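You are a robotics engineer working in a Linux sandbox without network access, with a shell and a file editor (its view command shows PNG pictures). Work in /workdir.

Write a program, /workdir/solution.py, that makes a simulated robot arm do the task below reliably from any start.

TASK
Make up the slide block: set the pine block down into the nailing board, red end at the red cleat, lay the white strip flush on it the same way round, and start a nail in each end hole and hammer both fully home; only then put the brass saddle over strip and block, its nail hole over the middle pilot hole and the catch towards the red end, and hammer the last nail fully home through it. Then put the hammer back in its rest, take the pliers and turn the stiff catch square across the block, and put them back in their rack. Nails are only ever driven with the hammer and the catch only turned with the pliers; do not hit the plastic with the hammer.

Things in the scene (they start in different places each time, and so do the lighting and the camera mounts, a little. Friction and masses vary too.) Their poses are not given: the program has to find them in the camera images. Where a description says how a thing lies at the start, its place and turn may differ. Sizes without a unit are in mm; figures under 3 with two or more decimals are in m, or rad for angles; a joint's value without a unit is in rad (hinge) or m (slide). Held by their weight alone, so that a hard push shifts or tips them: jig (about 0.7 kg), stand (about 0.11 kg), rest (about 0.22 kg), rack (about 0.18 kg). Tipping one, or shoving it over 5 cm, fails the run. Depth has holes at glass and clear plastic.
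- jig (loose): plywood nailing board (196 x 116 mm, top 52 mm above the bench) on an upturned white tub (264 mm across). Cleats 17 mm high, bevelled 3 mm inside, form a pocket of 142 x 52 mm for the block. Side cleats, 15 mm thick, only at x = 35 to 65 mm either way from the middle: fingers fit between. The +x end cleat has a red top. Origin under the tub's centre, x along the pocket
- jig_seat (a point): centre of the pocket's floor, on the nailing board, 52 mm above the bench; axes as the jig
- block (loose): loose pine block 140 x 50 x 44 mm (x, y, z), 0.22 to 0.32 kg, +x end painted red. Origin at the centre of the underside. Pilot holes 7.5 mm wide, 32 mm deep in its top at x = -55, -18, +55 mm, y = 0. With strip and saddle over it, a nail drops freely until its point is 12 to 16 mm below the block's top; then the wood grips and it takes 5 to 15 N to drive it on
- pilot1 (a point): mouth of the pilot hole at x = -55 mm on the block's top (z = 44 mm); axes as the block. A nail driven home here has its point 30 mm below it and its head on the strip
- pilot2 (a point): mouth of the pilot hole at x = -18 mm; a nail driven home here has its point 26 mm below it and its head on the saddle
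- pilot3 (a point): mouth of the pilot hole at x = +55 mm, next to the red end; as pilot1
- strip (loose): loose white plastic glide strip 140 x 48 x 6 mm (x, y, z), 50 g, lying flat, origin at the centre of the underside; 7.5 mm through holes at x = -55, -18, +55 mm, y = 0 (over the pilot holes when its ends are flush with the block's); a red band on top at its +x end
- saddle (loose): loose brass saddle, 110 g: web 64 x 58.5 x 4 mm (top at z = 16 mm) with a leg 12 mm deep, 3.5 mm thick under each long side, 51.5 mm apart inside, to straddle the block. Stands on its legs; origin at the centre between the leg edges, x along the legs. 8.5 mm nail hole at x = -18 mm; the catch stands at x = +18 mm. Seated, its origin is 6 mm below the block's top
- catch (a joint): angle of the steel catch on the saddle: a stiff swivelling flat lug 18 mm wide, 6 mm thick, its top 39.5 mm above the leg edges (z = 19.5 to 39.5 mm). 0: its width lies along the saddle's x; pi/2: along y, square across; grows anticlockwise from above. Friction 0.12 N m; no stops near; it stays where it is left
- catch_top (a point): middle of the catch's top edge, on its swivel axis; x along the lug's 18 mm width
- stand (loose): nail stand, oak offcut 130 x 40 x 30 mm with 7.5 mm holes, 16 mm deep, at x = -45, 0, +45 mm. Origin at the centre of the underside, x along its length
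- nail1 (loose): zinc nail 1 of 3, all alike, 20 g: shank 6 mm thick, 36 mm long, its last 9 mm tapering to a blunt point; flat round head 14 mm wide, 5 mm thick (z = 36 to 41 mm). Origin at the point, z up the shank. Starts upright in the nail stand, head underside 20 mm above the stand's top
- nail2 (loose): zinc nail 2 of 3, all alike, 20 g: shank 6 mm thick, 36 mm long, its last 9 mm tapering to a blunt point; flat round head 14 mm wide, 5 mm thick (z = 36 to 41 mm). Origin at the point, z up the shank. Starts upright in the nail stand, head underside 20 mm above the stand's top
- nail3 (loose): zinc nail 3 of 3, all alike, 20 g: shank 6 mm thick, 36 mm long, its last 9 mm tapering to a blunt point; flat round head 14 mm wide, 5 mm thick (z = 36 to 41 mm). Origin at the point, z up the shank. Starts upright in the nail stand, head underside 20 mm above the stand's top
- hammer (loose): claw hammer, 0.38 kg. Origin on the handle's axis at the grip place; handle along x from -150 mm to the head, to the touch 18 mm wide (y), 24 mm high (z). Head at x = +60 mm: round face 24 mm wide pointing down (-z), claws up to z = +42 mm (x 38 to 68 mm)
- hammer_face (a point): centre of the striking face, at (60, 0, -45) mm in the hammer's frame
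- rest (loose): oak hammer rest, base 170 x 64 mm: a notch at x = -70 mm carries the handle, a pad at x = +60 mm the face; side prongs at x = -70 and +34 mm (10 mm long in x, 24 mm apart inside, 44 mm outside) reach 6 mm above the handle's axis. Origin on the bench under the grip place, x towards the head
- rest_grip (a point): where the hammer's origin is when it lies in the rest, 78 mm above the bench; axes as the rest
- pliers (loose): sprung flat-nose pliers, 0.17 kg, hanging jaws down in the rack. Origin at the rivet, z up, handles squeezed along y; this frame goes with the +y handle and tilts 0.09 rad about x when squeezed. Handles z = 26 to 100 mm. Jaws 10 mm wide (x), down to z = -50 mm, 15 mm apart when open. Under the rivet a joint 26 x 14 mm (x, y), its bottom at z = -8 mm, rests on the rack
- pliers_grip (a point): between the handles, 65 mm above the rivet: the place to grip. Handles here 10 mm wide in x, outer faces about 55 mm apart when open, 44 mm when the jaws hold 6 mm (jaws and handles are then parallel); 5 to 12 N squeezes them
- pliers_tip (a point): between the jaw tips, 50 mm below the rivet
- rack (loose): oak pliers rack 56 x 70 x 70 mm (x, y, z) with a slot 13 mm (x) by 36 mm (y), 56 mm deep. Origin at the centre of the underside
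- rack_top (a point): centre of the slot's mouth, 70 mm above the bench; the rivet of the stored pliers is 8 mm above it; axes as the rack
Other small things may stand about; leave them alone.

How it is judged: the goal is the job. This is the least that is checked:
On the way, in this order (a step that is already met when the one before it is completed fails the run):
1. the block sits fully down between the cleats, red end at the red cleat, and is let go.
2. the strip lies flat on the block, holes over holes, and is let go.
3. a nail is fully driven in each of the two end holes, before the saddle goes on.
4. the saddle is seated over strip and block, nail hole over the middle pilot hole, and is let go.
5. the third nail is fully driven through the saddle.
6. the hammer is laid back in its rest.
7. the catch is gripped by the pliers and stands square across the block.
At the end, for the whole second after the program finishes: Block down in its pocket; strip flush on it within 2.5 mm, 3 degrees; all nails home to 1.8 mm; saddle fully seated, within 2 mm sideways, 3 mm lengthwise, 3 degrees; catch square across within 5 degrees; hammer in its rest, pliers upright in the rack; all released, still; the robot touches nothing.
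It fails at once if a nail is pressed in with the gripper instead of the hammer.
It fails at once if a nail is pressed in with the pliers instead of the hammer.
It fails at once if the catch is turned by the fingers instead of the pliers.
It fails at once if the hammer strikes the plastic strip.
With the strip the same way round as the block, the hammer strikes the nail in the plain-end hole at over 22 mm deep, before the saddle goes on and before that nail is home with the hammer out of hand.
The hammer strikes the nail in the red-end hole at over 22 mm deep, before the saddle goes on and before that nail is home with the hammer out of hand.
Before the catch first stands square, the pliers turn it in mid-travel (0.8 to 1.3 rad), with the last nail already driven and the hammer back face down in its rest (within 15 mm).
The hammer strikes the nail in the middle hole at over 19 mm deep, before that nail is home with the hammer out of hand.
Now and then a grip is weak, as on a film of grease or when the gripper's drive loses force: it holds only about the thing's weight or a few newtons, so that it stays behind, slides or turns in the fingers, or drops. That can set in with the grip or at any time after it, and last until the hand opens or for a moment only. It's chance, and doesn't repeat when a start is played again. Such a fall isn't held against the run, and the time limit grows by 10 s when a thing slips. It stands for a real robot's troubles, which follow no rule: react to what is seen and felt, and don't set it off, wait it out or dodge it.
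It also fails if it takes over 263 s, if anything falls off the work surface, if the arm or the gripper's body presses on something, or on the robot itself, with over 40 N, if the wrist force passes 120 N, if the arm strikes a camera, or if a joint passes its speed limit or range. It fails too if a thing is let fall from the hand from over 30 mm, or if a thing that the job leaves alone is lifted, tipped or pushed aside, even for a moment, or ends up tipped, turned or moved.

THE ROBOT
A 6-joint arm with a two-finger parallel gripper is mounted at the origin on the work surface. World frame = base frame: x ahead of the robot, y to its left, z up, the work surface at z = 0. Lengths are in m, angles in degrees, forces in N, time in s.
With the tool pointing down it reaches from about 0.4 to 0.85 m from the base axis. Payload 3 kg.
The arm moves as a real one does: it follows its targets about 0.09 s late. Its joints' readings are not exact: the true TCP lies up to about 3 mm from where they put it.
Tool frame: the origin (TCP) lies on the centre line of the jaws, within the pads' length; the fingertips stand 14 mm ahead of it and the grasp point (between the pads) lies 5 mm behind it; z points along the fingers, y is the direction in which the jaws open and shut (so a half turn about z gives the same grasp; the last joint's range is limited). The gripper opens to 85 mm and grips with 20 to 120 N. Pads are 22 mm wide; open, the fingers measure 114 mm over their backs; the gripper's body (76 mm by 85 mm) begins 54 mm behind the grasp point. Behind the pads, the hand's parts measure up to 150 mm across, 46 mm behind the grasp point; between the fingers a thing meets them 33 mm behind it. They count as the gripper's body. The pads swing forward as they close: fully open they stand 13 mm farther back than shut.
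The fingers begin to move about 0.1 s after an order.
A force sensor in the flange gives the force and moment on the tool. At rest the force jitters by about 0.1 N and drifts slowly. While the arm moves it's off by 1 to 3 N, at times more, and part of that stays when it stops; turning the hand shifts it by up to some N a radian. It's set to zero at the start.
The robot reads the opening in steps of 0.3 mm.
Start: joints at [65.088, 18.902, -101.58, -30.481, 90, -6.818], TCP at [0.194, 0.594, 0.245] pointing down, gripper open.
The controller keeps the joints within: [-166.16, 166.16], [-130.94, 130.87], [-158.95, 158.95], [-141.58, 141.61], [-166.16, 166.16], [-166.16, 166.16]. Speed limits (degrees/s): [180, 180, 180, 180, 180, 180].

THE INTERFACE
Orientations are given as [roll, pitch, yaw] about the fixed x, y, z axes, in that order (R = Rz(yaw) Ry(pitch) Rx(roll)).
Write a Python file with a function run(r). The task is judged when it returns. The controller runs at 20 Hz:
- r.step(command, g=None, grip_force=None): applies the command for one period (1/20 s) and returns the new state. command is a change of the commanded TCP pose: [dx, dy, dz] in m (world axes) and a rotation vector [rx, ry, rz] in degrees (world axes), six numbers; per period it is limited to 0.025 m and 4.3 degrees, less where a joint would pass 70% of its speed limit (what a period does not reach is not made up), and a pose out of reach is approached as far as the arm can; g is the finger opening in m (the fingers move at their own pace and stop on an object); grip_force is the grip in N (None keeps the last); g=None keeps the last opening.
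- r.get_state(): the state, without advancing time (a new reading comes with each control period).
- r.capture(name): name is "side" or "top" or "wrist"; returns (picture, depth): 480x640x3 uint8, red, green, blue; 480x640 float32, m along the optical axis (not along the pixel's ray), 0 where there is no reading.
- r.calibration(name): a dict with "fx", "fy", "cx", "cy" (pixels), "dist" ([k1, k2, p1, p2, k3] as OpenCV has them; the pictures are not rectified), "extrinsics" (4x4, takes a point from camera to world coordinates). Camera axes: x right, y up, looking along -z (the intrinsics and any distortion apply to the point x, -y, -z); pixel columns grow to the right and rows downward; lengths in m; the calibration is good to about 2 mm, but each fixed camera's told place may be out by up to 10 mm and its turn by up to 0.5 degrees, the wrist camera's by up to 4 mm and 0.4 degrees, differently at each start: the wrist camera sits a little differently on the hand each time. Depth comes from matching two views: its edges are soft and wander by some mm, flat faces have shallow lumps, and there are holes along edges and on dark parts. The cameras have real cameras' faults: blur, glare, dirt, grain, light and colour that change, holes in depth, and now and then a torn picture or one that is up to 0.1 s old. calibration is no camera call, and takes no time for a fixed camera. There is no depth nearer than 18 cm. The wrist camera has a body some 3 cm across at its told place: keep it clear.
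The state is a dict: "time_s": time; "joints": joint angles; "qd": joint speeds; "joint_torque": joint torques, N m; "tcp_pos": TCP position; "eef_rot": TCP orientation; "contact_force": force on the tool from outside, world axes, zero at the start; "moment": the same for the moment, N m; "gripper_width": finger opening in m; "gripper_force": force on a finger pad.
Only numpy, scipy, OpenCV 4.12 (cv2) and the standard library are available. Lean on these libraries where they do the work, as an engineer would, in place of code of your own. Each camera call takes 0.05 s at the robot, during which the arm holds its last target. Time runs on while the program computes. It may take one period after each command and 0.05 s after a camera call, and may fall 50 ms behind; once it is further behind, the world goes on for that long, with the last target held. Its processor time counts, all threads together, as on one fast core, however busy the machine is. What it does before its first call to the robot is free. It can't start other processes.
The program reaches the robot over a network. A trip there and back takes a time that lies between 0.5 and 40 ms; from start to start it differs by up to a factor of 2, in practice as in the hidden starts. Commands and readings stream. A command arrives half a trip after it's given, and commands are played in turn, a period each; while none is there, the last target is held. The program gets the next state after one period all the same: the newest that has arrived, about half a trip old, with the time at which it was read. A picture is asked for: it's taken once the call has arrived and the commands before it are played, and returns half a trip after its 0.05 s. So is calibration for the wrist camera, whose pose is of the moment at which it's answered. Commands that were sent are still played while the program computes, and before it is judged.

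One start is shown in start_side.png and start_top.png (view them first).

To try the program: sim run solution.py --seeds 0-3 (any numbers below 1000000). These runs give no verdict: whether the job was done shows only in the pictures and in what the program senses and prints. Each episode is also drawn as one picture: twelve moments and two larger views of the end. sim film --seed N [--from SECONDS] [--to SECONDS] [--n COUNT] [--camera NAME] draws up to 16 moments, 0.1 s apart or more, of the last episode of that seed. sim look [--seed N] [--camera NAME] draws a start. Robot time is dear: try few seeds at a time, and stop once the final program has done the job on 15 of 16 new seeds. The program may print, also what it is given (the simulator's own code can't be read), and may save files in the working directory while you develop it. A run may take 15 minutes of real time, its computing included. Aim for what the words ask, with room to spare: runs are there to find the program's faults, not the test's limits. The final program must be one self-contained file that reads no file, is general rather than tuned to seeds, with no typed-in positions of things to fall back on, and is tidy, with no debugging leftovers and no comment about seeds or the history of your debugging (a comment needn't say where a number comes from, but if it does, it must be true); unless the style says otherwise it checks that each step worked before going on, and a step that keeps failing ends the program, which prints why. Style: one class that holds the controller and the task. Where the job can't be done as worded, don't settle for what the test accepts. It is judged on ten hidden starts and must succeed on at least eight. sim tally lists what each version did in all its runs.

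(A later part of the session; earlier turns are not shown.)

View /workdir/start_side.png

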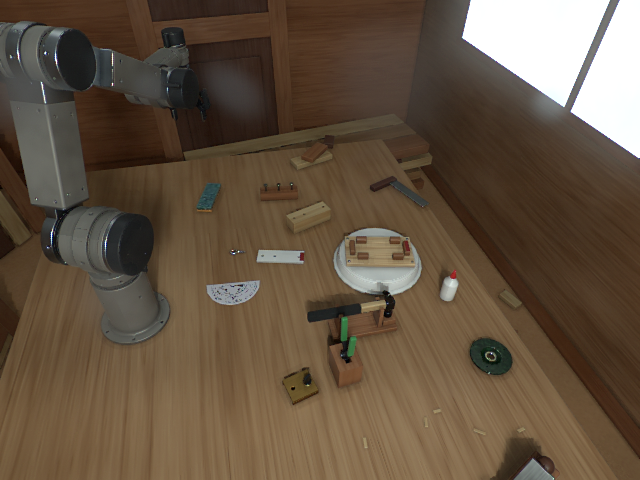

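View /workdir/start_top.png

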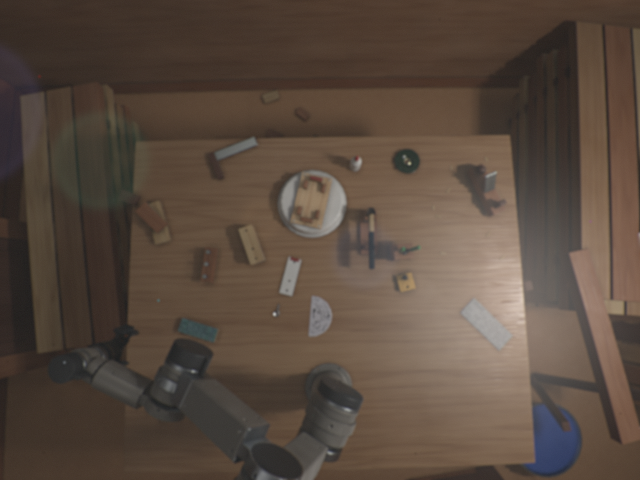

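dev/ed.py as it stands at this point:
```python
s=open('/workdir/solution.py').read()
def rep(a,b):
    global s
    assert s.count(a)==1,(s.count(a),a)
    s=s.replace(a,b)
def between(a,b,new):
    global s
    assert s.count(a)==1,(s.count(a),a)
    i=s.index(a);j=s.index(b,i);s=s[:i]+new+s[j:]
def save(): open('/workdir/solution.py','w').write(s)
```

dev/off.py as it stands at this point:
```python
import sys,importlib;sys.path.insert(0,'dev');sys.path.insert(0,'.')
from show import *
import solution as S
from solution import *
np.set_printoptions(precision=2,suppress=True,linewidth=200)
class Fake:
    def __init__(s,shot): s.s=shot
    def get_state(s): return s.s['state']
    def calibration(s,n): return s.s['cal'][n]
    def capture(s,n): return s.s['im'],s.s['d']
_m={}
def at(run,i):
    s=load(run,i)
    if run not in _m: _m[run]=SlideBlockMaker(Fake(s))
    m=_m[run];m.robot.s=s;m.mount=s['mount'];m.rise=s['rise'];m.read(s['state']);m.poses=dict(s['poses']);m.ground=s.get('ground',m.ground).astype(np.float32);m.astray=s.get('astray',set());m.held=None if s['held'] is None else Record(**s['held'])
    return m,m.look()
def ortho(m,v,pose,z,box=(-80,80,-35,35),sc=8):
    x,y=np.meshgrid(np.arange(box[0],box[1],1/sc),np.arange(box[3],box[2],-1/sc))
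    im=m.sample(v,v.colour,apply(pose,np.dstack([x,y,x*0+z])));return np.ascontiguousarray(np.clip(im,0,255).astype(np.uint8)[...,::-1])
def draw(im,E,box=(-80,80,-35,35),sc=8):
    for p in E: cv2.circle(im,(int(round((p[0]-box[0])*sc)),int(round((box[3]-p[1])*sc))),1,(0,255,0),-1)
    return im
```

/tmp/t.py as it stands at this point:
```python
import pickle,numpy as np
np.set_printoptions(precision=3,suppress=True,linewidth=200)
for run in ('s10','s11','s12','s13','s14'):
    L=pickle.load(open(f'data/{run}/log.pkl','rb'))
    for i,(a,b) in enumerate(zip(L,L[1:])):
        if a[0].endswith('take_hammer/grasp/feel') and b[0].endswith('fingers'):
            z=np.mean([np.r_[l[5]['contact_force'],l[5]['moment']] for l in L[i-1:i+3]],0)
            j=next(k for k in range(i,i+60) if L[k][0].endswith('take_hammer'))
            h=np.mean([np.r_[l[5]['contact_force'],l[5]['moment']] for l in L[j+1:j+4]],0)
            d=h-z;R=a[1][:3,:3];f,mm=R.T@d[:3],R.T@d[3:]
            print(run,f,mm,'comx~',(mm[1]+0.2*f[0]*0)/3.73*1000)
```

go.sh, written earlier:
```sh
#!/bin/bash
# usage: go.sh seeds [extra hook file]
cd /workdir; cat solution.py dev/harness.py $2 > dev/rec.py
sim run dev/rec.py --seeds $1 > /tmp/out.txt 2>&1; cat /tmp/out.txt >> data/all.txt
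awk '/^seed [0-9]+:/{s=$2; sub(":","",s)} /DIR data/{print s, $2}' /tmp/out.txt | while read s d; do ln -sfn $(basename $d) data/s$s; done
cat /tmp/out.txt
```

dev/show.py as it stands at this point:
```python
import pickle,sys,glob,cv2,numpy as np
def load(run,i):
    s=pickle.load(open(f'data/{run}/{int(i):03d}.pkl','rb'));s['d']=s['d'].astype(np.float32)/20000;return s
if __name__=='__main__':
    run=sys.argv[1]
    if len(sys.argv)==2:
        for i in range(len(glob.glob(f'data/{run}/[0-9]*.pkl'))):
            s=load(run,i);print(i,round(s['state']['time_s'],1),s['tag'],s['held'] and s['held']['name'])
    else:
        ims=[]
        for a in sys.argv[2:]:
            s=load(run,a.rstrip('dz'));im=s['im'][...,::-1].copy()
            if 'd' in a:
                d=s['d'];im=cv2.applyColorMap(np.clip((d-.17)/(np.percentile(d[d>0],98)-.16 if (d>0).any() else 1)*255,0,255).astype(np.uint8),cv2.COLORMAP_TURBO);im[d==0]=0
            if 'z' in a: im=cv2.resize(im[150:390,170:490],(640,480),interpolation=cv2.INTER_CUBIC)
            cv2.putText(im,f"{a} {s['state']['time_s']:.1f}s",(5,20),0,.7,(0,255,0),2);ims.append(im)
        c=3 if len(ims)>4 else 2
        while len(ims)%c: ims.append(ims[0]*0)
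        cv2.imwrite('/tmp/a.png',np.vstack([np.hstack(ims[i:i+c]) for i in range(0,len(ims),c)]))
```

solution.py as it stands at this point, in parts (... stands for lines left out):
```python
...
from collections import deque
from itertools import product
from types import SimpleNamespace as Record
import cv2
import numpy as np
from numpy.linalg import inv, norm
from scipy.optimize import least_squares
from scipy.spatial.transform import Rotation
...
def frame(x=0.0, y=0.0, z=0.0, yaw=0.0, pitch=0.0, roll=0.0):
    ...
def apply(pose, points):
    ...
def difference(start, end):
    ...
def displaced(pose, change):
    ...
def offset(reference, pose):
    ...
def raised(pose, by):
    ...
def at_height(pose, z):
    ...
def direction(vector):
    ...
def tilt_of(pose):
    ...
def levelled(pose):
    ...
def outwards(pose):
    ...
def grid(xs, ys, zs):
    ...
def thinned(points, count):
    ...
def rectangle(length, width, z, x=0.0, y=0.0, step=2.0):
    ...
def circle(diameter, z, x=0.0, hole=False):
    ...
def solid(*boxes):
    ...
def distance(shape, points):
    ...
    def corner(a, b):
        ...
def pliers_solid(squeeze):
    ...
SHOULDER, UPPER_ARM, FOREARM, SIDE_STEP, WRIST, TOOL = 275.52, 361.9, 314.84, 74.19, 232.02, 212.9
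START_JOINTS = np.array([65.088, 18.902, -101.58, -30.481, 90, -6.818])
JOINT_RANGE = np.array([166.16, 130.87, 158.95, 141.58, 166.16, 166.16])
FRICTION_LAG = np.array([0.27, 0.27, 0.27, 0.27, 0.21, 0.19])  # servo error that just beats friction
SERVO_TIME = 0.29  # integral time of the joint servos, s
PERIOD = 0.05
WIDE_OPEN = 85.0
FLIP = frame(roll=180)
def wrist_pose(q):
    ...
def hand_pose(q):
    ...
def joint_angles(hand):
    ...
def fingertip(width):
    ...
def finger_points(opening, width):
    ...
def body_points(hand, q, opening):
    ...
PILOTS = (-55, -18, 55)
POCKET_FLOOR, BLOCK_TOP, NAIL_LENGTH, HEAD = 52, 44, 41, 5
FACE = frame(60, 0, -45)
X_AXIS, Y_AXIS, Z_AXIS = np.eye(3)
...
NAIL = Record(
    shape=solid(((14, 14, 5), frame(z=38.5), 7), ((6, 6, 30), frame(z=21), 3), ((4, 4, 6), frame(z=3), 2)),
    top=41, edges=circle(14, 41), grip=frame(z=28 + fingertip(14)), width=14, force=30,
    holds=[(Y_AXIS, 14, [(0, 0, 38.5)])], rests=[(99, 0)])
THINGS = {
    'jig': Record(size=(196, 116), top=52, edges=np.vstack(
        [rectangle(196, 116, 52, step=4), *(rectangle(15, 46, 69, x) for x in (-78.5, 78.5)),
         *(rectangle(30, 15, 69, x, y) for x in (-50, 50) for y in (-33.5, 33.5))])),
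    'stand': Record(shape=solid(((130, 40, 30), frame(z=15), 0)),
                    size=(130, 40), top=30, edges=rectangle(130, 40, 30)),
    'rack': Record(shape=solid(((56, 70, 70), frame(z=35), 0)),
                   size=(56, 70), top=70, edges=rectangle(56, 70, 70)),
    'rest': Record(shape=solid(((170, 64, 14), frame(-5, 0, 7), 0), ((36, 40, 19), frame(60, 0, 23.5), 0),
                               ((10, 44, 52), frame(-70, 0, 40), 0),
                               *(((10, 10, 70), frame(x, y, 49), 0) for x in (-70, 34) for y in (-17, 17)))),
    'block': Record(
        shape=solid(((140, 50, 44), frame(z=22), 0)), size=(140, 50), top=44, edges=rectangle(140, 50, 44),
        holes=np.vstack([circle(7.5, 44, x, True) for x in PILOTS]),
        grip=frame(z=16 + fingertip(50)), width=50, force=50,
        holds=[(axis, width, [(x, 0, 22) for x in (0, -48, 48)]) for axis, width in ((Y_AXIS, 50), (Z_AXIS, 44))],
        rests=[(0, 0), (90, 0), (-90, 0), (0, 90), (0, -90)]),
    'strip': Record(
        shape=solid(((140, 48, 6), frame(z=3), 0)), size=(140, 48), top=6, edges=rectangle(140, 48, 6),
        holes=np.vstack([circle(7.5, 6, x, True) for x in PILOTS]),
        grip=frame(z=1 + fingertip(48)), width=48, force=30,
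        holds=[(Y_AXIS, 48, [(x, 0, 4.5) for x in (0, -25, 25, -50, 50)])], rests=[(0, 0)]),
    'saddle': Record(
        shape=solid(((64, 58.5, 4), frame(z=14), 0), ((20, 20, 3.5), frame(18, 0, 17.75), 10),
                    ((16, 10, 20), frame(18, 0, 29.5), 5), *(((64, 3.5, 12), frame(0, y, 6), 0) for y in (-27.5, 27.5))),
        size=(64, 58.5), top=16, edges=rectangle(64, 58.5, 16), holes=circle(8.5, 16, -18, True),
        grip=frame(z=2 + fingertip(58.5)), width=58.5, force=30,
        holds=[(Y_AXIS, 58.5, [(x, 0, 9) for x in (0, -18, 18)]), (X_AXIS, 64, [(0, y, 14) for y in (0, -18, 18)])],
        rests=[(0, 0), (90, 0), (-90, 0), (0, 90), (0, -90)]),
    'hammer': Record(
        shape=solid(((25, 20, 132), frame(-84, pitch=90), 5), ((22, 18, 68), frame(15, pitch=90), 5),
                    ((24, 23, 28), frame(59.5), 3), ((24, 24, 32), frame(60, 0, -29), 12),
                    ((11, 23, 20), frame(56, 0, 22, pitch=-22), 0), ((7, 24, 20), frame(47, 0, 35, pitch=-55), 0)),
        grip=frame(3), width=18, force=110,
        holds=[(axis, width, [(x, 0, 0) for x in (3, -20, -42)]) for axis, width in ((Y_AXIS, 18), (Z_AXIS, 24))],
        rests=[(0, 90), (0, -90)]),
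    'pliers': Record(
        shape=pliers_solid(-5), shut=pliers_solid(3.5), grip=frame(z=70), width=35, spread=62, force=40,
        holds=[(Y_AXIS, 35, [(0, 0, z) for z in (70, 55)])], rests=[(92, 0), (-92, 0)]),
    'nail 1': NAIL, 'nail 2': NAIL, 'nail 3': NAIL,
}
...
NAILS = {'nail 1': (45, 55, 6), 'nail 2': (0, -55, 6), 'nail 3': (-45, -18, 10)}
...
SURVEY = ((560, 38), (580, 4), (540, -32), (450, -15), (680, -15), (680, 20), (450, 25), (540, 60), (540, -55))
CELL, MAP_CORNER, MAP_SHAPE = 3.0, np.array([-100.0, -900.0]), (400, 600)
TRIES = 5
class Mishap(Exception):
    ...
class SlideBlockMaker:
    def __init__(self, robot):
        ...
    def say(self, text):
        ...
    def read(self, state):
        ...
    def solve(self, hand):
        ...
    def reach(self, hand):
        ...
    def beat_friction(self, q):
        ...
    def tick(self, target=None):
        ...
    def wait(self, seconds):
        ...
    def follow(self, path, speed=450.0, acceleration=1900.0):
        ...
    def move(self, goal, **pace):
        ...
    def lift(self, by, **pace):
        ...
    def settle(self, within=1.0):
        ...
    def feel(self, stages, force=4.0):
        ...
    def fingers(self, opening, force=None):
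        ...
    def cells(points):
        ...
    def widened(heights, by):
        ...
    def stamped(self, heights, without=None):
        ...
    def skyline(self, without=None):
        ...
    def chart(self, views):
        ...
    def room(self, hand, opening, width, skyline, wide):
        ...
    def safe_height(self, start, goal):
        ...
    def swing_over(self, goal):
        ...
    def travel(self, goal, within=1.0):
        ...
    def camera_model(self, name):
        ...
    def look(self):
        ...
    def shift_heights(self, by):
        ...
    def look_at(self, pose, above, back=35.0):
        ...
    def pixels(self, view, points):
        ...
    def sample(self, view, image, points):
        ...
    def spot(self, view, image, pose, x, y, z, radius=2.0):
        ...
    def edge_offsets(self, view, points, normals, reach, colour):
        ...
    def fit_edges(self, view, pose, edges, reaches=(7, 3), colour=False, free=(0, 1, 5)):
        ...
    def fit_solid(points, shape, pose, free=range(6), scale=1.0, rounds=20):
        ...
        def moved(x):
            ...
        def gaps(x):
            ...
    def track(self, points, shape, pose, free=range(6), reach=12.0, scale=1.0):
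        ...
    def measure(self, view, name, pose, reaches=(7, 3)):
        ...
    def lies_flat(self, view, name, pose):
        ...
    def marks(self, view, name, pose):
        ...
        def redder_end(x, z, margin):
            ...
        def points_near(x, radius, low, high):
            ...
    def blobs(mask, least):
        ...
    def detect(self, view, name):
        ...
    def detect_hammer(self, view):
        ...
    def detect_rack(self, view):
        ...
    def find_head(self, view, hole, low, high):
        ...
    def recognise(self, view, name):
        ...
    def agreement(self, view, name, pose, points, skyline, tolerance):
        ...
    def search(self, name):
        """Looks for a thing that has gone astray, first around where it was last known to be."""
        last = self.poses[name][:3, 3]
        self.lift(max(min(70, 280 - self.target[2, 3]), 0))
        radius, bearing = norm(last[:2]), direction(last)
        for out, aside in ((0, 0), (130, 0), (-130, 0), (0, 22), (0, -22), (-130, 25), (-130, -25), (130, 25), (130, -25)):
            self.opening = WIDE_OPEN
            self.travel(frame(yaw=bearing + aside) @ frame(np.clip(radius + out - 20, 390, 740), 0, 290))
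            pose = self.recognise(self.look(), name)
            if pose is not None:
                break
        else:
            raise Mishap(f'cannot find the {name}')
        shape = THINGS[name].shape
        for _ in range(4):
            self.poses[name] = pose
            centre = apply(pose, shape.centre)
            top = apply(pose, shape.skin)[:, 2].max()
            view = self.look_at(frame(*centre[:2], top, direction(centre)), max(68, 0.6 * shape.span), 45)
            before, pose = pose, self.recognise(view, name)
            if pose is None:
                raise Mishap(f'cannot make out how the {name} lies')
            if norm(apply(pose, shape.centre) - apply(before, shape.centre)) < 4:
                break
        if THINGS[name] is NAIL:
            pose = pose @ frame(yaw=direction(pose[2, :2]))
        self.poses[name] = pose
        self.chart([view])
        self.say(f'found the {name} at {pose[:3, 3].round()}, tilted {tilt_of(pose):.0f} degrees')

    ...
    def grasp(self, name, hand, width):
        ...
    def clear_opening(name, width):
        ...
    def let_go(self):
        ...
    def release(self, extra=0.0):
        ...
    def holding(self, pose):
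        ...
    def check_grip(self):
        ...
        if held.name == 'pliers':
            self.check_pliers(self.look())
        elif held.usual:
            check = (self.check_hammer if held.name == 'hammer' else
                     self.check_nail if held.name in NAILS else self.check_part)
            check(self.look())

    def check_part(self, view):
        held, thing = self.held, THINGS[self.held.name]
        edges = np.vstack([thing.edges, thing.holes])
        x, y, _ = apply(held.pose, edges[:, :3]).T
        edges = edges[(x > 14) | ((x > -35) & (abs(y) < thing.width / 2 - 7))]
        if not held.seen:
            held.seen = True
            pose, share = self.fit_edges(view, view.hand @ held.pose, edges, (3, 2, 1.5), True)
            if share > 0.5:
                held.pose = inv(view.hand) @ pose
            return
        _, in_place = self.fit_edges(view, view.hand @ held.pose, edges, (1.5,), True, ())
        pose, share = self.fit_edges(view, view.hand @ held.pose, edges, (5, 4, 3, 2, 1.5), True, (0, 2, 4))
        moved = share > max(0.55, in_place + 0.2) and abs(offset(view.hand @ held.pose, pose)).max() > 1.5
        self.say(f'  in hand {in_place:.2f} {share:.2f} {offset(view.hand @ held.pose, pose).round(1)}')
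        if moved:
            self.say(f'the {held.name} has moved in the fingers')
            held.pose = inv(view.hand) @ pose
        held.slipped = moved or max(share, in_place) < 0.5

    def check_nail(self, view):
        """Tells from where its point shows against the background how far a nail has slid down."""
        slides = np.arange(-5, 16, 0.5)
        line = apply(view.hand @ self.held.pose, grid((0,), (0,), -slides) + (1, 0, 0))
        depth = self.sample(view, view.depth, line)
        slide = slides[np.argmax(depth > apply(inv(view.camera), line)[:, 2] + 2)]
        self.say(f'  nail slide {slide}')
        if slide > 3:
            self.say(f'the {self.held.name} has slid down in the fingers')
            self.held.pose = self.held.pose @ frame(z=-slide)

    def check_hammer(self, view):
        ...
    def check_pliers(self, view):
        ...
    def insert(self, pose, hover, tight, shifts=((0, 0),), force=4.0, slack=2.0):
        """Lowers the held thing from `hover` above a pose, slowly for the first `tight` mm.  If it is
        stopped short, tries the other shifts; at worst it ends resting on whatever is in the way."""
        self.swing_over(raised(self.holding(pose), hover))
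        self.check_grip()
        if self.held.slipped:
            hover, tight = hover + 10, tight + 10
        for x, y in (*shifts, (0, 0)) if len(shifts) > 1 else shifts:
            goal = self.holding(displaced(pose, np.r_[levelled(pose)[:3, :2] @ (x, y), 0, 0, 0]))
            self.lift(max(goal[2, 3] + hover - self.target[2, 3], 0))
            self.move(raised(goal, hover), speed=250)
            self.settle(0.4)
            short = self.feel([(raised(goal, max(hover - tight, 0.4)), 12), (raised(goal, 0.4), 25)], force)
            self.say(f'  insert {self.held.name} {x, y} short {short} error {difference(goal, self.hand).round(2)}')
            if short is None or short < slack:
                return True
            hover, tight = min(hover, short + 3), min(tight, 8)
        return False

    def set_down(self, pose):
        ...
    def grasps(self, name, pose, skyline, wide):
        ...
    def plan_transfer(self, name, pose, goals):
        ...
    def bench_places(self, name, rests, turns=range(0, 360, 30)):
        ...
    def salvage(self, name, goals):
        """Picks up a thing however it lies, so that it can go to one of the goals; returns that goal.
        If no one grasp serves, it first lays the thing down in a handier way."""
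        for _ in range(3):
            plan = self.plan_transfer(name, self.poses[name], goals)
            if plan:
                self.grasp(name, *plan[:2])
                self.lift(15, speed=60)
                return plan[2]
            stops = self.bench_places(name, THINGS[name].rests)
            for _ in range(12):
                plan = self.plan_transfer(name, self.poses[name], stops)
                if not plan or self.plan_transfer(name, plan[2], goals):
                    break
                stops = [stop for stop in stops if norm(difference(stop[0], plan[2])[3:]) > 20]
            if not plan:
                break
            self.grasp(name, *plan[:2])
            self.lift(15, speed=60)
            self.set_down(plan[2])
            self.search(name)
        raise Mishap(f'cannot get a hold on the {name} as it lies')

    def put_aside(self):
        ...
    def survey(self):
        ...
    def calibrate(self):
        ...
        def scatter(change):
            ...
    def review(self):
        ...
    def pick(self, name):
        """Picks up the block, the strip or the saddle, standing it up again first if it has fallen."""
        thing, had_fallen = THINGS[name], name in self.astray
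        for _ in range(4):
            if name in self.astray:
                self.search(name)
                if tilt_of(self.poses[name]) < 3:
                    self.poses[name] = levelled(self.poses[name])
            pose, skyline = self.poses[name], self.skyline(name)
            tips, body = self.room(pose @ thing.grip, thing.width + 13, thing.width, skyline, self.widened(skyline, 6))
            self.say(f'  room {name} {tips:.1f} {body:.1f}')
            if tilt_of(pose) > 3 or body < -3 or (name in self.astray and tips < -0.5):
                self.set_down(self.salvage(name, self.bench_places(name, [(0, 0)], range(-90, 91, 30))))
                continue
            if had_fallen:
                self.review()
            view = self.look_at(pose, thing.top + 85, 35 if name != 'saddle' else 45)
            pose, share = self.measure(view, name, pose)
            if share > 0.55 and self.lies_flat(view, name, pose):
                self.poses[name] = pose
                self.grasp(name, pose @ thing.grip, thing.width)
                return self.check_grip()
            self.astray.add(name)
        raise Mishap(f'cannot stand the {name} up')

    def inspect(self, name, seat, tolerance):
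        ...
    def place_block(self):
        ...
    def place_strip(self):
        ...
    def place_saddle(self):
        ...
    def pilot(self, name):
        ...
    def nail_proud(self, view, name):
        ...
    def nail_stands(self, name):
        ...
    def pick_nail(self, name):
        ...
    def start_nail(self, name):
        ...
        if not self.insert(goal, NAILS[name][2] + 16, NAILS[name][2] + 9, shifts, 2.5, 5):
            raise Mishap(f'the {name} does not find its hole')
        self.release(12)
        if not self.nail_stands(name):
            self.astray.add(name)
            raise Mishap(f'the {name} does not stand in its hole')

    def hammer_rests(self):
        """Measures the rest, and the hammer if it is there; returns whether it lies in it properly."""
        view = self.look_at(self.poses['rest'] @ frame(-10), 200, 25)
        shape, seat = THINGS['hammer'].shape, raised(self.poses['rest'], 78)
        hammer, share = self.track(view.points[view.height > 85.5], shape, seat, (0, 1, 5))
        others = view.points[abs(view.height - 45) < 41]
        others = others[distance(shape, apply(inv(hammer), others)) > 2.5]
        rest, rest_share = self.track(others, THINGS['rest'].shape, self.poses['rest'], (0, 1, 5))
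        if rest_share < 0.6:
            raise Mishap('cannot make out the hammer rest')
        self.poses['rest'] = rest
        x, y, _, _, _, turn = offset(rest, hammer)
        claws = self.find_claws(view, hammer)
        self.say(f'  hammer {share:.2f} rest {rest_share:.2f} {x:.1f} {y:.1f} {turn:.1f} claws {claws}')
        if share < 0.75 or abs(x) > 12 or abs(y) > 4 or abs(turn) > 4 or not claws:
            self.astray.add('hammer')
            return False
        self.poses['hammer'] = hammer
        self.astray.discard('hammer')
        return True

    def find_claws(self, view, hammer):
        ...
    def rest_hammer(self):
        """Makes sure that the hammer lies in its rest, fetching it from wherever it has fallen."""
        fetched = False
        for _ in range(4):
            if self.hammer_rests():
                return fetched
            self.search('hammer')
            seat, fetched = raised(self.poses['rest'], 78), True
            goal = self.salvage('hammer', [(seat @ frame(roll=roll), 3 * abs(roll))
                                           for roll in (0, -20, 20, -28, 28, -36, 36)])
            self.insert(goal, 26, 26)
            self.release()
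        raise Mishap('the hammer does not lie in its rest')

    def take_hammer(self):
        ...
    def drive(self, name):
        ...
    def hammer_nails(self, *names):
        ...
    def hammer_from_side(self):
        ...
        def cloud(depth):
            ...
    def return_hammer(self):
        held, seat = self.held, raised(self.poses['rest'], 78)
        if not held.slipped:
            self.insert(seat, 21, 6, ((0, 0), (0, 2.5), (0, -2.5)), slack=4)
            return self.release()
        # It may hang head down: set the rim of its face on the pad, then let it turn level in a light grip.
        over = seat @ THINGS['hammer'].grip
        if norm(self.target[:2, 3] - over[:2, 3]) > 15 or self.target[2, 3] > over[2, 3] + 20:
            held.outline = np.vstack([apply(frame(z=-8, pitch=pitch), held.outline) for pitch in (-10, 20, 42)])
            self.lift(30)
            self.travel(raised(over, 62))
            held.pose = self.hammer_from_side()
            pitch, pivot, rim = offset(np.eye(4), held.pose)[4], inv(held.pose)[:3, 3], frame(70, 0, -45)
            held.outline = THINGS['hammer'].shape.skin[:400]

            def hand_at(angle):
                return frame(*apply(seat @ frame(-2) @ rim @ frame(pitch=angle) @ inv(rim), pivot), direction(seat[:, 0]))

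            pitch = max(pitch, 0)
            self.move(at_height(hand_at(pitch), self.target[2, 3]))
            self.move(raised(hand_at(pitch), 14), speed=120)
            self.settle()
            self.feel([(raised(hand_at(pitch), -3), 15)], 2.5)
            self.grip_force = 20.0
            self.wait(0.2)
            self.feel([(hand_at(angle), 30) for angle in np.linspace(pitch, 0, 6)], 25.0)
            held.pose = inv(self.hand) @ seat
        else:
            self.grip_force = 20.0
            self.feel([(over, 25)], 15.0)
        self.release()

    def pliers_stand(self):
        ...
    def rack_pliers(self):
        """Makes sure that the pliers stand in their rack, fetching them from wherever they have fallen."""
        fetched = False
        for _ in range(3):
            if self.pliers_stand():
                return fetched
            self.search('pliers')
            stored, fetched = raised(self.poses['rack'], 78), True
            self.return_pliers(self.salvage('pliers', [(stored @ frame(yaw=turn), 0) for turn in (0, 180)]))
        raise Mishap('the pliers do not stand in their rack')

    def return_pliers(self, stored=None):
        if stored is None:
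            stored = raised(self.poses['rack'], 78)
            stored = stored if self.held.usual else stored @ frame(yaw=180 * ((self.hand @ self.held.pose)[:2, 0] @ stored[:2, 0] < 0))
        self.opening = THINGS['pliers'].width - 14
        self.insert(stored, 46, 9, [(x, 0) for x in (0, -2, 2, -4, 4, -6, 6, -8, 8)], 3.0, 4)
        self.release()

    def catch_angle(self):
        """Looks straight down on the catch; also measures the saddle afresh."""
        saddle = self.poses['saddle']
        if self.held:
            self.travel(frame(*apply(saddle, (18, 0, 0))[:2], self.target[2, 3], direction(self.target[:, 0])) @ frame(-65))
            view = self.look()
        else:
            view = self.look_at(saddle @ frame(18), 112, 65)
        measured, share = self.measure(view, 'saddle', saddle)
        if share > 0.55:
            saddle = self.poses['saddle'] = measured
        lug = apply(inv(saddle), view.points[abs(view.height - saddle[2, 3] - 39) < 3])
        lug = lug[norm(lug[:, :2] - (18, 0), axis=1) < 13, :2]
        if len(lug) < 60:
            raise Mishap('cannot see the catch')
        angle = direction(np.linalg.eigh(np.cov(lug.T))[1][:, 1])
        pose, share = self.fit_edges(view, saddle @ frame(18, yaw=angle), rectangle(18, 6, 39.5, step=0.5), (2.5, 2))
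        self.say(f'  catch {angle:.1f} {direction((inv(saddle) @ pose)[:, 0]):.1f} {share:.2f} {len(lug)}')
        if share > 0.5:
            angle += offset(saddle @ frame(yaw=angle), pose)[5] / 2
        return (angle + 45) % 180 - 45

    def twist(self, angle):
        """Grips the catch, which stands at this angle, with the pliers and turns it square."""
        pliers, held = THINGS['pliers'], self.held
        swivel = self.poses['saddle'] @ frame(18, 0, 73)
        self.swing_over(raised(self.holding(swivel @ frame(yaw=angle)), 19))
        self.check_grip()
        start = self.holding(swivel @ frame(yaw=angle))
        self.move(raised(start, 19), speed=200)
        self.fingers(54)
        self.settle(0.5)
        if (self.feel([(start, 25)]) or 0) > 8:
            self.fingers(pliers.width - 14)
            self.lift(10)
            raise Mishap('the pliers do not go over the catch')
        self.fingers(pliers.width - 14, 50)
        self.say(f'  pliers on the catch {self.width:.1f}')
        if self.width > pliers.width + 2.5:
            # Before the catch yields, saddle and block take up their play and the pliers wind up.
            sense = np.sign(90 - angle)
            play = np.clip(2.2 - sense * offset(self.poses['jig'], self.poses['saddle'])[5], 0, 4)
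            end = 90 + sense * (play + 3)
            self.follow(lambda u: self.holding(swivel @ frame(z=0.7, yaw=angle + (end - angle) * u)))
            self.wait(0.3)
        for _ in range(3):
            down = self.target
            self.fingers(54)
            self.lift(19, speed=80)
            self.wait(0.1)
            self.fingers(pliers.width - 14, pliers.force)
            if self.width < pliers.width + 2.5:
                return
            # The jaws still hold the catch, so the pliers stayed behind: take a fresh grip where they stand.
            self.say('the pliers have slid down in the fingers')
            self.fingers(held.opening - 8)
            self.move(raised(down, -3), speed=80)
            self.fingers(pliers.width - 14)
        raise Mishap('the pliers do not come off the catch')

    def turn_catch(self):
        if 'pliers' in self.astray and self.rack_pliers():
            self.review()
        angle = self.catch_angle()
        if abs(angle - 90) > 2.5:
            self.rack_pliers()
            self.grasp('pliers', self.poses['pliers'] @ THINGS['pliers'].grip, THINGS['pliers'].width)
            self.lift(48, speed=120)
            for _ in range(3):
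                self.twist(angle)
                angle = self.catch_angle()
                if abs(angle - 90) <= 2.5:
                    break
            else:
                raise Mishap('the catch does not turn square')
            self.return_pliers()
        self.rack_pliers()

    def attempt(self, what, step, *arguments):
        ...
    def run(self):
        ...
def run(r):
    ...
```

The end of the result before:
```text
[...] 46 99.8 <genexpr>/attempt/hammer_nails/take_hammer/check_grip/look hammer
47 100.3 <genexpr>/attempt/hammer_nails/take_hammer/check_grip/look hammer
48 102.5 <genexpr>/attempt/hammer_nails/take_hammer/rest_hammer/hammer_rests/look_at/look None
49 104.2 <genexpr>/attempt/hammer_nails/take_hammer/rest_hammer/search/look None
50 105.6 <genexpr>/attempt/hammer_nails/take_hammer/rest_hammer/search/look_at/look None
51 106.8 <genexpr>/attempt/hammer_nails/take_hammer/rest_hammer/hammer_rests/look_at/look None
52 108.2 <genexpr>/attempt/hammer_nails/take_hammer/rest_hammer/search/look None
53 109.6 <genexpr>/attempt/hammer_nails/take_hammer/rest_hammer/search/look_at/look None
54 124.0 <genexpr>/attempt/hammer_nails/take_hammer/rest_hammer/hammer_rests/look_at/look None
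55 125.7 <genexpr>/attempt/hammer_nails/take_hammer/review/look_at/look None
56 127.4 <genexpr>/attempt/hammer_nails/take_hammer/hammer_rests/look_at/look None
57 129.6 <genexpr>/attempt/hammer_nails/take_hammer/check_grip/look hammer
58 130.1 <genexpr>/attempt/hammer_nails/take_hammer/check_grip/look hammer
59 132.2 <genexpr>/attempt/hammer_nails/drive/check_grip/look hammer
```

```bash
cd /workdir && python3 - <<'E'
import sys;sys.path.insert(0,'dev')
from ed import *
between("    def check_part(self, view):","    def check_nail",'''    def check_part(self, view):
        """Fits the holes and those edges of the part that the fingers leave in plain sight."""
        held, thing = self.held, THINGS[self.held.name]
        edges = np.vstack([thing.edges, thing.holes])
        x, y, _ = apply(held.pose, edges[:, :3]).T
        edges = edges[(x < thing.size[0] / 2 - 1.5) & ((x > 14) | ((x > -35) & (abs(y) < thing.width / 2 - 7)))]
        pose, share = self.fit_edges(view, view.hand @ held.pose, edges, (3, 2, 1.5), True, (0, 1))
        self.say(f'  in hand {share:.2f} {offset(view.hand @ held.pose, pose).round(1)[:2]}')
        if held.seen and (share < 0.5 or abs(offset(view.hand @ held.pose, pose)).max() > 1.2):
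            self.say(f'the {held.name} seems to have moved in the fingers')
            held.slipped = True
        elif not held.seen and share > 0.5:
            held.pose = inv(view.hand) @ pose
        held.seen = True

''')
rep('''            hover, tight = hover + 10, tight + 10
''','''            hover, tight, shifts = hover + 10, hover + 10, shifts[:1]
''')
rep('''            sense = np.sign(90 - angle)
            play = np.clip(2.2 - sense * offset(self.poses['jig'], self.poses['saddle'])[5], 0, 4)
            end = 90 + sense * (play + 3)
''','''            end = 90 + 3.5 * np.sign(90 - angle) - np.clip(offset(self.poses['jig'], self.poses['saddle'])[5], -2, 2)
''')
rep("if abs(angle - 90) > 2.5:","if abs(angle - 90) > 3:")
rep('''            for _ in range(3):
                self.twist(angle)
                angle = self.catch_angle()
                if abs(angle - 90) <= 2.5:''','''            for _ in range(4):
                self.twist(angle)
                angle = self.catch_angle()
                if abs(angle - 90) <= 2.8:''')
rep('''            self.grip_force = 20.0
            self.wait(0.2)
''','''            self.fingers(17.4)
''')
rep('''            self.grip_force = 20.0
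            self.feel([(over, 25)], 15.0)
''','''            self.fingers(19)
            self.move(over, speed=50)
''')
rep("shape, seat, (0, 1, 5))\n        others","shape, seat, (0, 1, 3, 5))\n        others")
rep("x, y, _, _, _, turn = offset(rest, hammer)","x, y, _, roll, _, turn = offset(rest, hammer)")
rep("{x:.1f} {y:.1f} {turn:.1f} claws","{x:.1f} {y:.1f} {roll:.1f} {turn:.1f} claws")
rep("abs(y) > 4 or abs(turn) > 4 or not claws","abs(y) > 5 or abs(roll) > 10 or abs(turn) > 4 or not claws")
rep("self.poses['hammer'] = hammer\n        self.astray.discard","self.poses['hammer'] = levelled(hammer)\n        self.astray.discard")
save()
E
cat > /tmp/t.py <<'E'
import sys,time,glob;sys.path.insert(0,'dev')
from off import *
for run in ('s11','s12','s14'):
    for i in range(len(glob.glob(f'data/{run}/[0-9]*.pkl'))):
        if 'hammer_rests' in load(run,i)['tag']:
            m,v=at(run,i);m.look_at=lambda *a:v;m.hammer_rests()
E
python3 /tmp/t.py
cat > dev/hook.py <<'E'

def _hook(m, rec):
    import fcntl
    with open('dev/queue.txt', 'r+') as f:
        fcntl.flock(f, fcntl.LOCK_EX); lines = f.read().splitlines(); f.seek(0); f.truncate(); f.write('\n'.join(lines[1:]))
    # each: name, substring of the tag, ticks after it first shows, extra opening mm, ticks held so
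    events = [list(e) for e in eval(lines[0])]; print('INJECT', events)
    step, live = rec.step, []
    def hooked(c, g=None, f=None):
        tag = rec._tag()
        for e in events:
            if m.held and m.held.name == e[0] and e[1] in tag + '|':
                e[2] -= 1
                if e[2] <= 0:
                    print(f'{m.time:5.1f} s: INJECT {e[0]} at', m.hand[:3, 3].round()); live[:] = [(m.width + e[3]) / 1000, e[4]]; events.remove(e)
                break
        if live and live[1] > 0: live[1] -= 1; g = max(g, live[0])
        return step(c, g, f)
    rec.step = hooked
E
cat > dev/queue.txt <<'E'
[('block','insert/swing_over/follow',10,5,6),('nail 1','insert/swing_over/follow',6,6,6),('saddle','insert/swing_over/follow',10,5,6)]
[('strip','insert/move',2,5,6),('nail 2','insert/move',2,6,6),('pliers','twist/swing_over/follow',8,32,14)]
[('hammer','drive/swing_over/follow',6,5,8),('nail 3','insert/move',1,6,6)]
[('strip','insert/swing_over/follow',12,5,6),('hammer','drive/swing_over/follow',14,1.9,5),('pliers','catch_angle',6,32,14)]
E
dev/go.sh 20-23 dev/hook.py | grep -vE "hammer neck|insert .*short None"
```

```text
 55.2 s:   hammer 0.97 rest 0.96 2.1 0.7 -0.9 0.0 claws True
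 73.2 s:   hammer 0.95 rest 0.93 -0.1 0.5 -1.1 -0.5 claws True
 97.7 s:   hammer 0.97 rest 0.96 -0.1 1.2 -2.7 0.2 claws True
102.5 s:   hammer 0.96 rest 0.94 0.4 4.2 -2.3 0.6 claws True
106.8 s:   hammer 0.96 rest 0.94 0.1 3.9 -0.8 0.8 claws True
124.0 s:   hammer 0.95 rest 0.95 -2.4 1.2 -0.5 -0.1 claws True
127.4 s:   hammer 0.97 rest 0.96 -2.5 0.5 0.1 -0.5 claws True
140.1 s:   hammer 0.97 rest 0.94 0.2 2.0 0.1 0.4 claws True
 56.5 s:   hammer 0.95 rest 0.95 1.6 1.3 -0.6 0.4 claws True
 61.5 s:   hammer 0.92 rest 0.94 2.2 0.3 2.2 -0.1 claws True
 78.7 s:   hammer 0.95 rest 0.95 0.1 0.0 1.1 1.5 claws True
102.9 s:   hammer 0.96 rest 0.95 0.1 -0.2 0.2 0.3 claws True
116.9 s:   hammer 0.96 rest 0.97 -8.0 -0.5 1.6 0.4 claws True
 56.3 s:   hammer 0.96 rest 0.95 2.2 0.2 -2.4 0.5 claws True
 74.1 s:   hammer 0.95 rest 0.96 -0.3 0.1 -2.8 0.3 claws True
134.5 s:   hammer 0.95 rest 0.94 -0.9 0.1 -0.2 0.3 claws True
146.9 s:   hammer 0.95 rest 0.95 0.9 -1.6 1.1 0.2 claws True
159.2 s:   hammer 0.95 rest 0.95 -0.2 -0.3 0.3 1.4 claws True
seed 20: ran (147.14 s, 3.72 s of it while the program computed)
  peaks (forces smoothed over 0.04 s; joint_speed as a share of its limit): {'wrist_N': 26.46, 'joint_speed': 0.48}
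  printed:
    DIR data/run_221992_13944
    INJECT [['strip', 'insert/move', 2, 5, 6], ['nail 2', 'insert/move', 2, 6, 6], ['pliers', 'twist/swing_over/follow', 8, 32, 14]]
      4.7 s: finding the things: done
     11.7 s:   mount [-1.62 -0.15 -0.   -0.14 -0.22  0.36] 0.09
     14.5 s:   bench -0.87
     14.5 s: calibrating: done
     16.3 s:   room block 16.0 76.9
     20.1 s:   in hand 0.88 [0.3 0.3]
     21.6 s:   in hand 0.81 [ 0.3 -0.1]
     25.7 s:   block placed [-0.15 -0.38  0.    0.    0.    0.06] share 0.99 flat True marks 0.65
     25.7 s: setting the block: done
     25.7 s:   room strip 1.0 62.2
     29.4 s:   in hand 0.77 [0.6 0.5]
     30.9 s:   in hand 0.75 [ 0.1 -0.1]
     31.1 s: INJECT strip at [541.  65. 123.]
     31.6 s:   insert strip (0, 0) short 2.8141547358058006 error [ 0.23 -0.1   3.2  -0.   -0.11 -0.  ]
     33.2 s:   strip placed [ 0.69 -0.34  0.    0.    0.    0.12] share 1.00 flat True marks 1.49
     33.2 s: laying the strip: done
     39.0 s:   nail slide 0.5
     42.9 s:   nail 1 head [-0.   4.1 19.5] proud 8.58
     42.9 s: starting the red end nail: done
     48.5 s:   nail slide -0.5
     48.7 s: INJECT nail 2 at [486.  64. 157.]
     49.2 s: starting the plain end nail: the nail 2 has slipped out of the fingers
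     50.3 s:   nail 2 head [-0.8  2.4 20.3] proud 9.40
     50.3 s: starting the plain end nail: done
     51.8 s:   hammer 0.94 rest 0.95 1.4 -0.3 0.6 -0.6 claws True
     54.5 s: hammering the end nails: the hammer has turned in the fingers
     57.2 s:   hammer 0.95 rest 0.94 1.6 -0.6 -0.9 0.1 claws True
     64.9 s:   nail 1 head [ 1.4  0.5 10.5] proud -0.27
     69.1 s:   nail 2 head [ 1.   0.4 10.5] proud -0.29
     74.7 s:   hammer 0.96 rest 0.95 0.0 -0.3 1.0 0.4 claws True
     74.7 s: hammering the end nails: done
     76.4 s:   block outline [ 0.    0.45  0.    0.    0.   -0.12] 0.63
     76.4 s:   room saddle 2.0 61.2
     81.0 s:   in hand 0.97 [1.  0.2]
     83.5 s:   in hand 0.84 [-0.5  0.1]
     87.0 s:   saddle placed [-0.85  0.35  0.    0.    0.   -0.31] share 0.96 flat True marks 539.00
     87.0 s: seating the saddle: done
     92.5 s:   nail slide 0.0
     96.7 s:   nail 3 head [-0.3  2.7 19.3] proud 4.53
     96.7 s: starting the middle nail: done
     98.4 s:   hammer 0.96 rest 0.95 -0.3 -0.6 0.2 0.1 claws True
    105.4 s:   nail 3 head [ 0.5  0.9 14.8] proud -0.00
    111.1 s:   hammer 0.96 rest 0.96 0.1 0.8 -0.9 0.1 claws True
    111.1 s: hammering the middle nail: done
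    112.7 s:   catch -169.8 -169.1 1.00 381
    114.6 s:   pliers in rack 0.96 [-0.  -0.2  0.6 -0.1  0.7  0. ]
    118.2 s: INJECT pliers at [ 613. -305.  263.]
    119.3 s: turning the catch: the pliers has slipped out of the fingers
    122.2 s:   pliers in rack 0.00 [ 0.  0.  0.  0.  0. -0.]
    126.9 s: found the pliers at [659. -65.  12.], tilted 94 degrees
    126.9 s: turning the catch: cannot get a hold on the pliers as it lies
    128.9 s:   pliers in rack 0.00 [ 0. -0.  0.  0.  0.  0.]
    132.7 s: found the pliers at [659. -64.  12.], tilted 94 degrees
    132.7 s: turning the catch: cannot get a hold on the pliers as it lies
    135.0 s:   pliers in rack 0.00 [ 0.  0.  0.  0.  0. -0.]
    139.2 s: found the pliers at [659. -64.  12.], tilted 94 degrees
    139.2 s: turning the catch: cannot get a hold on the pliers as it lies
    141.4 s:   pliers in rack 0.00 [0. 0. 0. 0. 0. 0.]
    145.3 s: found the pliers at [659. -64.  12.], tilted 94 degrees
    145.3 s: turning the catch: cannot get a hold on the pliers as it lies
    145.3 s: giving up: turning the catch has failed 5 times
seed 21: ran (176.27 s, 1.6 s of it while the program computed)
  peaks (forces smoothed over 0.04 s; joint_speed as a share of its limit): {'wrist_N': 29.19, 'joint_speed': 0.55}
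  printed:
    DIR data/run_221993_13946
    INJECT [['strip', 'insert/swing_over/follow', 12, 5, 6], ['hammer', 'drive/swing_over/follow', 14, 1.9, 5], ['pliers', 'catch_angle', 6, 32, 14]]
      4.6 s: finding the things: done
     12.1 s:   mount [-2.51 -0.85 -0.    0.21 -0.01  0.29] 0.02
     14.7 s:   bench 0.28
     14.7 s: calibrating: done
     17.0 s:   room block 16.0 76.9
     20.5 s:   in hand 0.77 [0.1 0.6]
     22.0 s:   in hand 0.76 [-0.2 -0.1]
     26.1 s:   block placed [-0.44 -0.39  0.    0.    0.    0.08] share 0.98 flat True marks 0.52
     26.1 s: setting the block: done
     26.1 s:   room strip 1.0 7.2
     30.0 s:   in hand 0.80 [0.  0.7]
     31.2 s: INJECT strip at [458. 275. 121.]
     31.8 s: laying the strip: the strip has slipped out of the fingers
     35.2 s: found the strip at [508. 183.  -0.], tilted 0 degrees
     35.2 s:   room strip 0.9 56.7
     40.4 s:   in hand 0.85 [0.1 0.7]
     41.9 s:   in hand 0.83 [-0.1 -0.1]
     45.0 s:   strip placed [ 0.16 -0.49  0.    0.    0.    0.15] share 0.99 flat True marks 1.21
     45.0 s: laying the strip: done
     51.7 s:   nail slide -2.5
     55.9 s:   nail 1 head [-0.   4.1 20. ] proud 8.84
     55.9 s: starting the red end nail: done
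     62.3 s:   nail slide 0.0
     66.7 s:   nail 2 head [ 0.5  3.  19.6] proud 8.34
     66.7 s: starting the plain end nail: done
     68.3 s:   hammer 0.96 rest 0.95 2.2 0.9 -1.6 0.5 claws True
     72.1 s: INJECT hammer at [572. -94. 180.]
     72.5 s: hammering the end nails: the hammer has turned in the fingers
     74.7 s:   side 0.92 851 [  1.1  -0.  -10.5   0.   11.5   0. ]
     79.9 s:   hammer 0.96 rest 0.95 -5.4 0.1 -2.1 -0.4 claws True
     87.3 s:   nail 1 head [ 0.5  0.7 11.2] proud 0.15
     91.6 s:   nail 2 head [ 0.5  0.4 11. ] proud 0.23
     97.0 s:   hammer 0.93 rest 0.95 1.0 -0.6 0.9 0.5 claws True
     97.0 s: hammering the end nails: done
     98.5 s:   block outline [ 0.    0.46  0.    0.    0.   -0.18] 0.59
     98.5 s:   room saddle 2.0 61.2
    102.6 s:   in hand 0.91 [0.4 0.4]
    104.5 s:   in hand 0.82 [-0.5  0. ]
    107.8 s:   saddle placed [-0.4  -0.    0.    0.    0.   -0.39] share 0.95 flat True marks 610.00
    107.8 s: seating the saddle: done
    114.1 s:   nail slide -1.5
    118.8 s:   nail 3 head [ 0.1  2.  19.6] proud 4.32
    118.8 s: starting the middle nail: done
    120.4 s:   hammer 0.96 rest 0.95 0.5 0.9 -1.5 0.5 claws True
    127.4 s:   nail 3 head [ 0.8  1.3 15.3] proud 0.42
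    132.9 s:   hammer 0.96 rest 0.95 0.1 0.2 0.3 -0.4 claws True
    132.9 s: hammering the middle nail: done
    134.5 s:   catch -161.7 -161.8 1.00 381
    136.4 s:   pliers in rack 0.98 [-0.2 -0.3  0.7  0.   0.6  0. ]
    140.8 s:   pliers 0.95 1961 [ 0.   0.  -0.4 -0.  -0.2 -0. ]
    142.7 s:   pliers on the catch 40.8
    146.0 s: INJECT pliers at [547. -29. 261.]
    146.7 s:   catch 91.8 93.5 0.92 230
    147.1 s: turning the catch: the pliers has slipped out of the fingers
    150.1 s:   pliers in rack 0.00 [0. 0. 0. 0. 0. 0.]
    156.8 s: found the pliers at [ 525. -159.   65.], tilted 65 degrees
    165.2 s:   pliers 0.96 3354 [-0.   0.  -7.6  0.  -0.8 -0. ]
    168.2 s:   insert pliers (0, 0) short 0.937248633625444 error [ 0.44 -0.26  1.34 -0.06 -0.1   0.  ]
    170.5 s:   pliers in rack 0.97 [ 1.   0.4  0.9  0.2  0.6 -0. ]
    173.1 s:   catch 91.2 91.2 1.00 446
    174.8 s:   pliers in rack 0.96 [ 1.4  0.2  0.7 -0.   0.5  0. ]
    174.8 s: turning the catch: done
    174.8 s: the slide block is made up
seed 22: ran (83.48 s, 3.38 s of it while the program computed)
  peaks (forces smoothed over 0.04 s; joint_speed as a share of its limit): {'wrist_N': 16.36, 'joint_speed': 0.45}
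  printed:
    DIR data/run_221992_13947
    INJECT [['hammer', 'drive/swing_over/follow', 6, 5, 8], ['nail 3', 'insert/move', 1, 6, 6]]
      4.8 s: finding the things: done
     11.8 s:   mount [ 0.59 -0.18 -0.    0.03  0.13  0.12] 0.04
     14.0 s:   bench 1.24
     14.0 s: calibrating: done
     16.1 s:   room block 16.0 76.9
     20.0 s:   in hand 0.96 [0.2 0.8]
     21.8 s:   in hand 0.74 [-0.2  0. ]
     25.9 s:   block placed [-0.63 -0.51  0.    0.    0.    0.32] share 0.99 flat True marks 0.52
     25.9 s: setting the block: done
     25.9 s:   room strip 1.0 62.2
     29.6 s:   in hand 0.88 [0.5 0.8]
     31.2 s:   in hand 0.84 [ 0.1 -0. ]
     34.1 s:   strip placed [-0.14 -0.43  0.    0.    0.    0.11] share 0.86 flat True marks 1.30
     34.1 s: laying the strip: done
     41.0 s:   nail slide -1.0
     45.6 s:   nail 1 head [ 0.3  4.  19.3] proud 8.50
     45.6 s: starting the red end nail: done
     52.5 s:   nail slide 0.0
     56.5 s:   nail 2 head [ 0.2  2.6 18.9] proud 8.03
     56.5 s: starting the plain end nail: done
     57.7 s:   hammer 0.94 rest 0.94 1.1 0.9 -0.1 0.3 claws True
     61.3 s: INJECT hammer at [ 485. -252.  175.]
     61.9 s: hammering the end nails: the hammer has slipped out of the fingers
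     63.8 s:   hammer 0.00 rest 0.98 -0.0 -0.0 0.0 0.3 claws False
     67.2 s: found the hammer at [ 446. -155.   50.], tilted 165 degrees
     67.2 s: hammering the end nails: cannot get a hold on the hammer as it lies
     68.8 s:   hammer 0.00 rest 0.97 0.2 -0.4 0.0 -0.3 claws False
     71.9 s: found the hammer at [ 444. -155.   50.], tilted 165 degrees
     71.9 s: hammering the end nails: cannot get a hold on the hammer as it lies
     73.5 s:   hammer 0.00 rest 0.97 0.1 0.0 0.0 -0.1 claws False
     76.6 s: found the hammer at [ 445. -154.   50.], tilted 166 degrees
     76.6 s: hammering the end nails: cannot get a hold on the hammer as it lies
     78.2 s:   hammer 0.00 rest 0.98 0.0 0.2 0.0 0.2 claws False
     81.7 s: found the hammer at [ 446. -155.   50.], tilted 165 degrees
     81.7 s: hammering the end nails: cannot get a hold on the hammer as it lies
     81.7 s: giving up: hammering the end nails has failed 5 times
seed 23: ran (40.91 s, 4.36 s of it while the program computed)
  peaks (forces smoothed over 0.04 s; joint_speed as a share of its limit): {'wrist_N': 9.25, 'joint_speed': 0.44}
  printed:
    DIR data/run_221992_13950
    INJECT [['block', 'insert/swing_over/follow', 10, 5, 6], ['nail 1', 'insert/swing_over/follow', 6, 6, 6], ['saddle', 'insert/swing_over/follow', 10, 5, 6]]
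      4.7 s: finding the things: done
     12.3 s:   mount [ 0.06 -0.05 -0.    0.12 -0.06  0.77] 0.25
     15.2 s:   bench -3.35
     15.2 s: calibrating: done
     17.2 s:   room block 11.0 71.8
     20.9 s:   in hand 0.80 [1.  0.4]
     22.0 s: INJECT block at [531. 187. 109.]
     22.5 s: setting the block: the block has slipped out of the fingers
     25.9 s: found the block at [619. 157.  25.], tilted 90 degrees
     25.9 s:   room block -inf -inf
     25.9 s: setting the block: cannot get a hold on the block as it lies
     29.9 s: found the block at [620. 158.  25.], tilted 90 degrees
     29.9 s:   room block -inf -inf
     29.9 s: setting the block: cannot get a hold on the block as it lies
     34.7 s: found the block at [619. 157.  25.], tilted 90 degrees
     34.7 s:   room block -inf -inf
     34.7 s: setting the block: cannot get a hold on the block as it lies
     38.9 s: found the block at [615. 202.  25.], tilted 90 degrees
     38.9 s:   room block -inf -inf
     38.9 s: setting the block: cannot get a hold on the block as it lies
     38.9 s: giving up: setting the block has failed 5 times
seed 20 drawn, picture: /workdir/pics/film_19_20.png
seed 21 drawn, picture: /workdir/pics/film_19_21.png
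seed 22 drawn, picture: /workdir/pics/film_19_22.png
seed 23 drawn, picture: /workdir/pics/film_19_23.png
4 run
```

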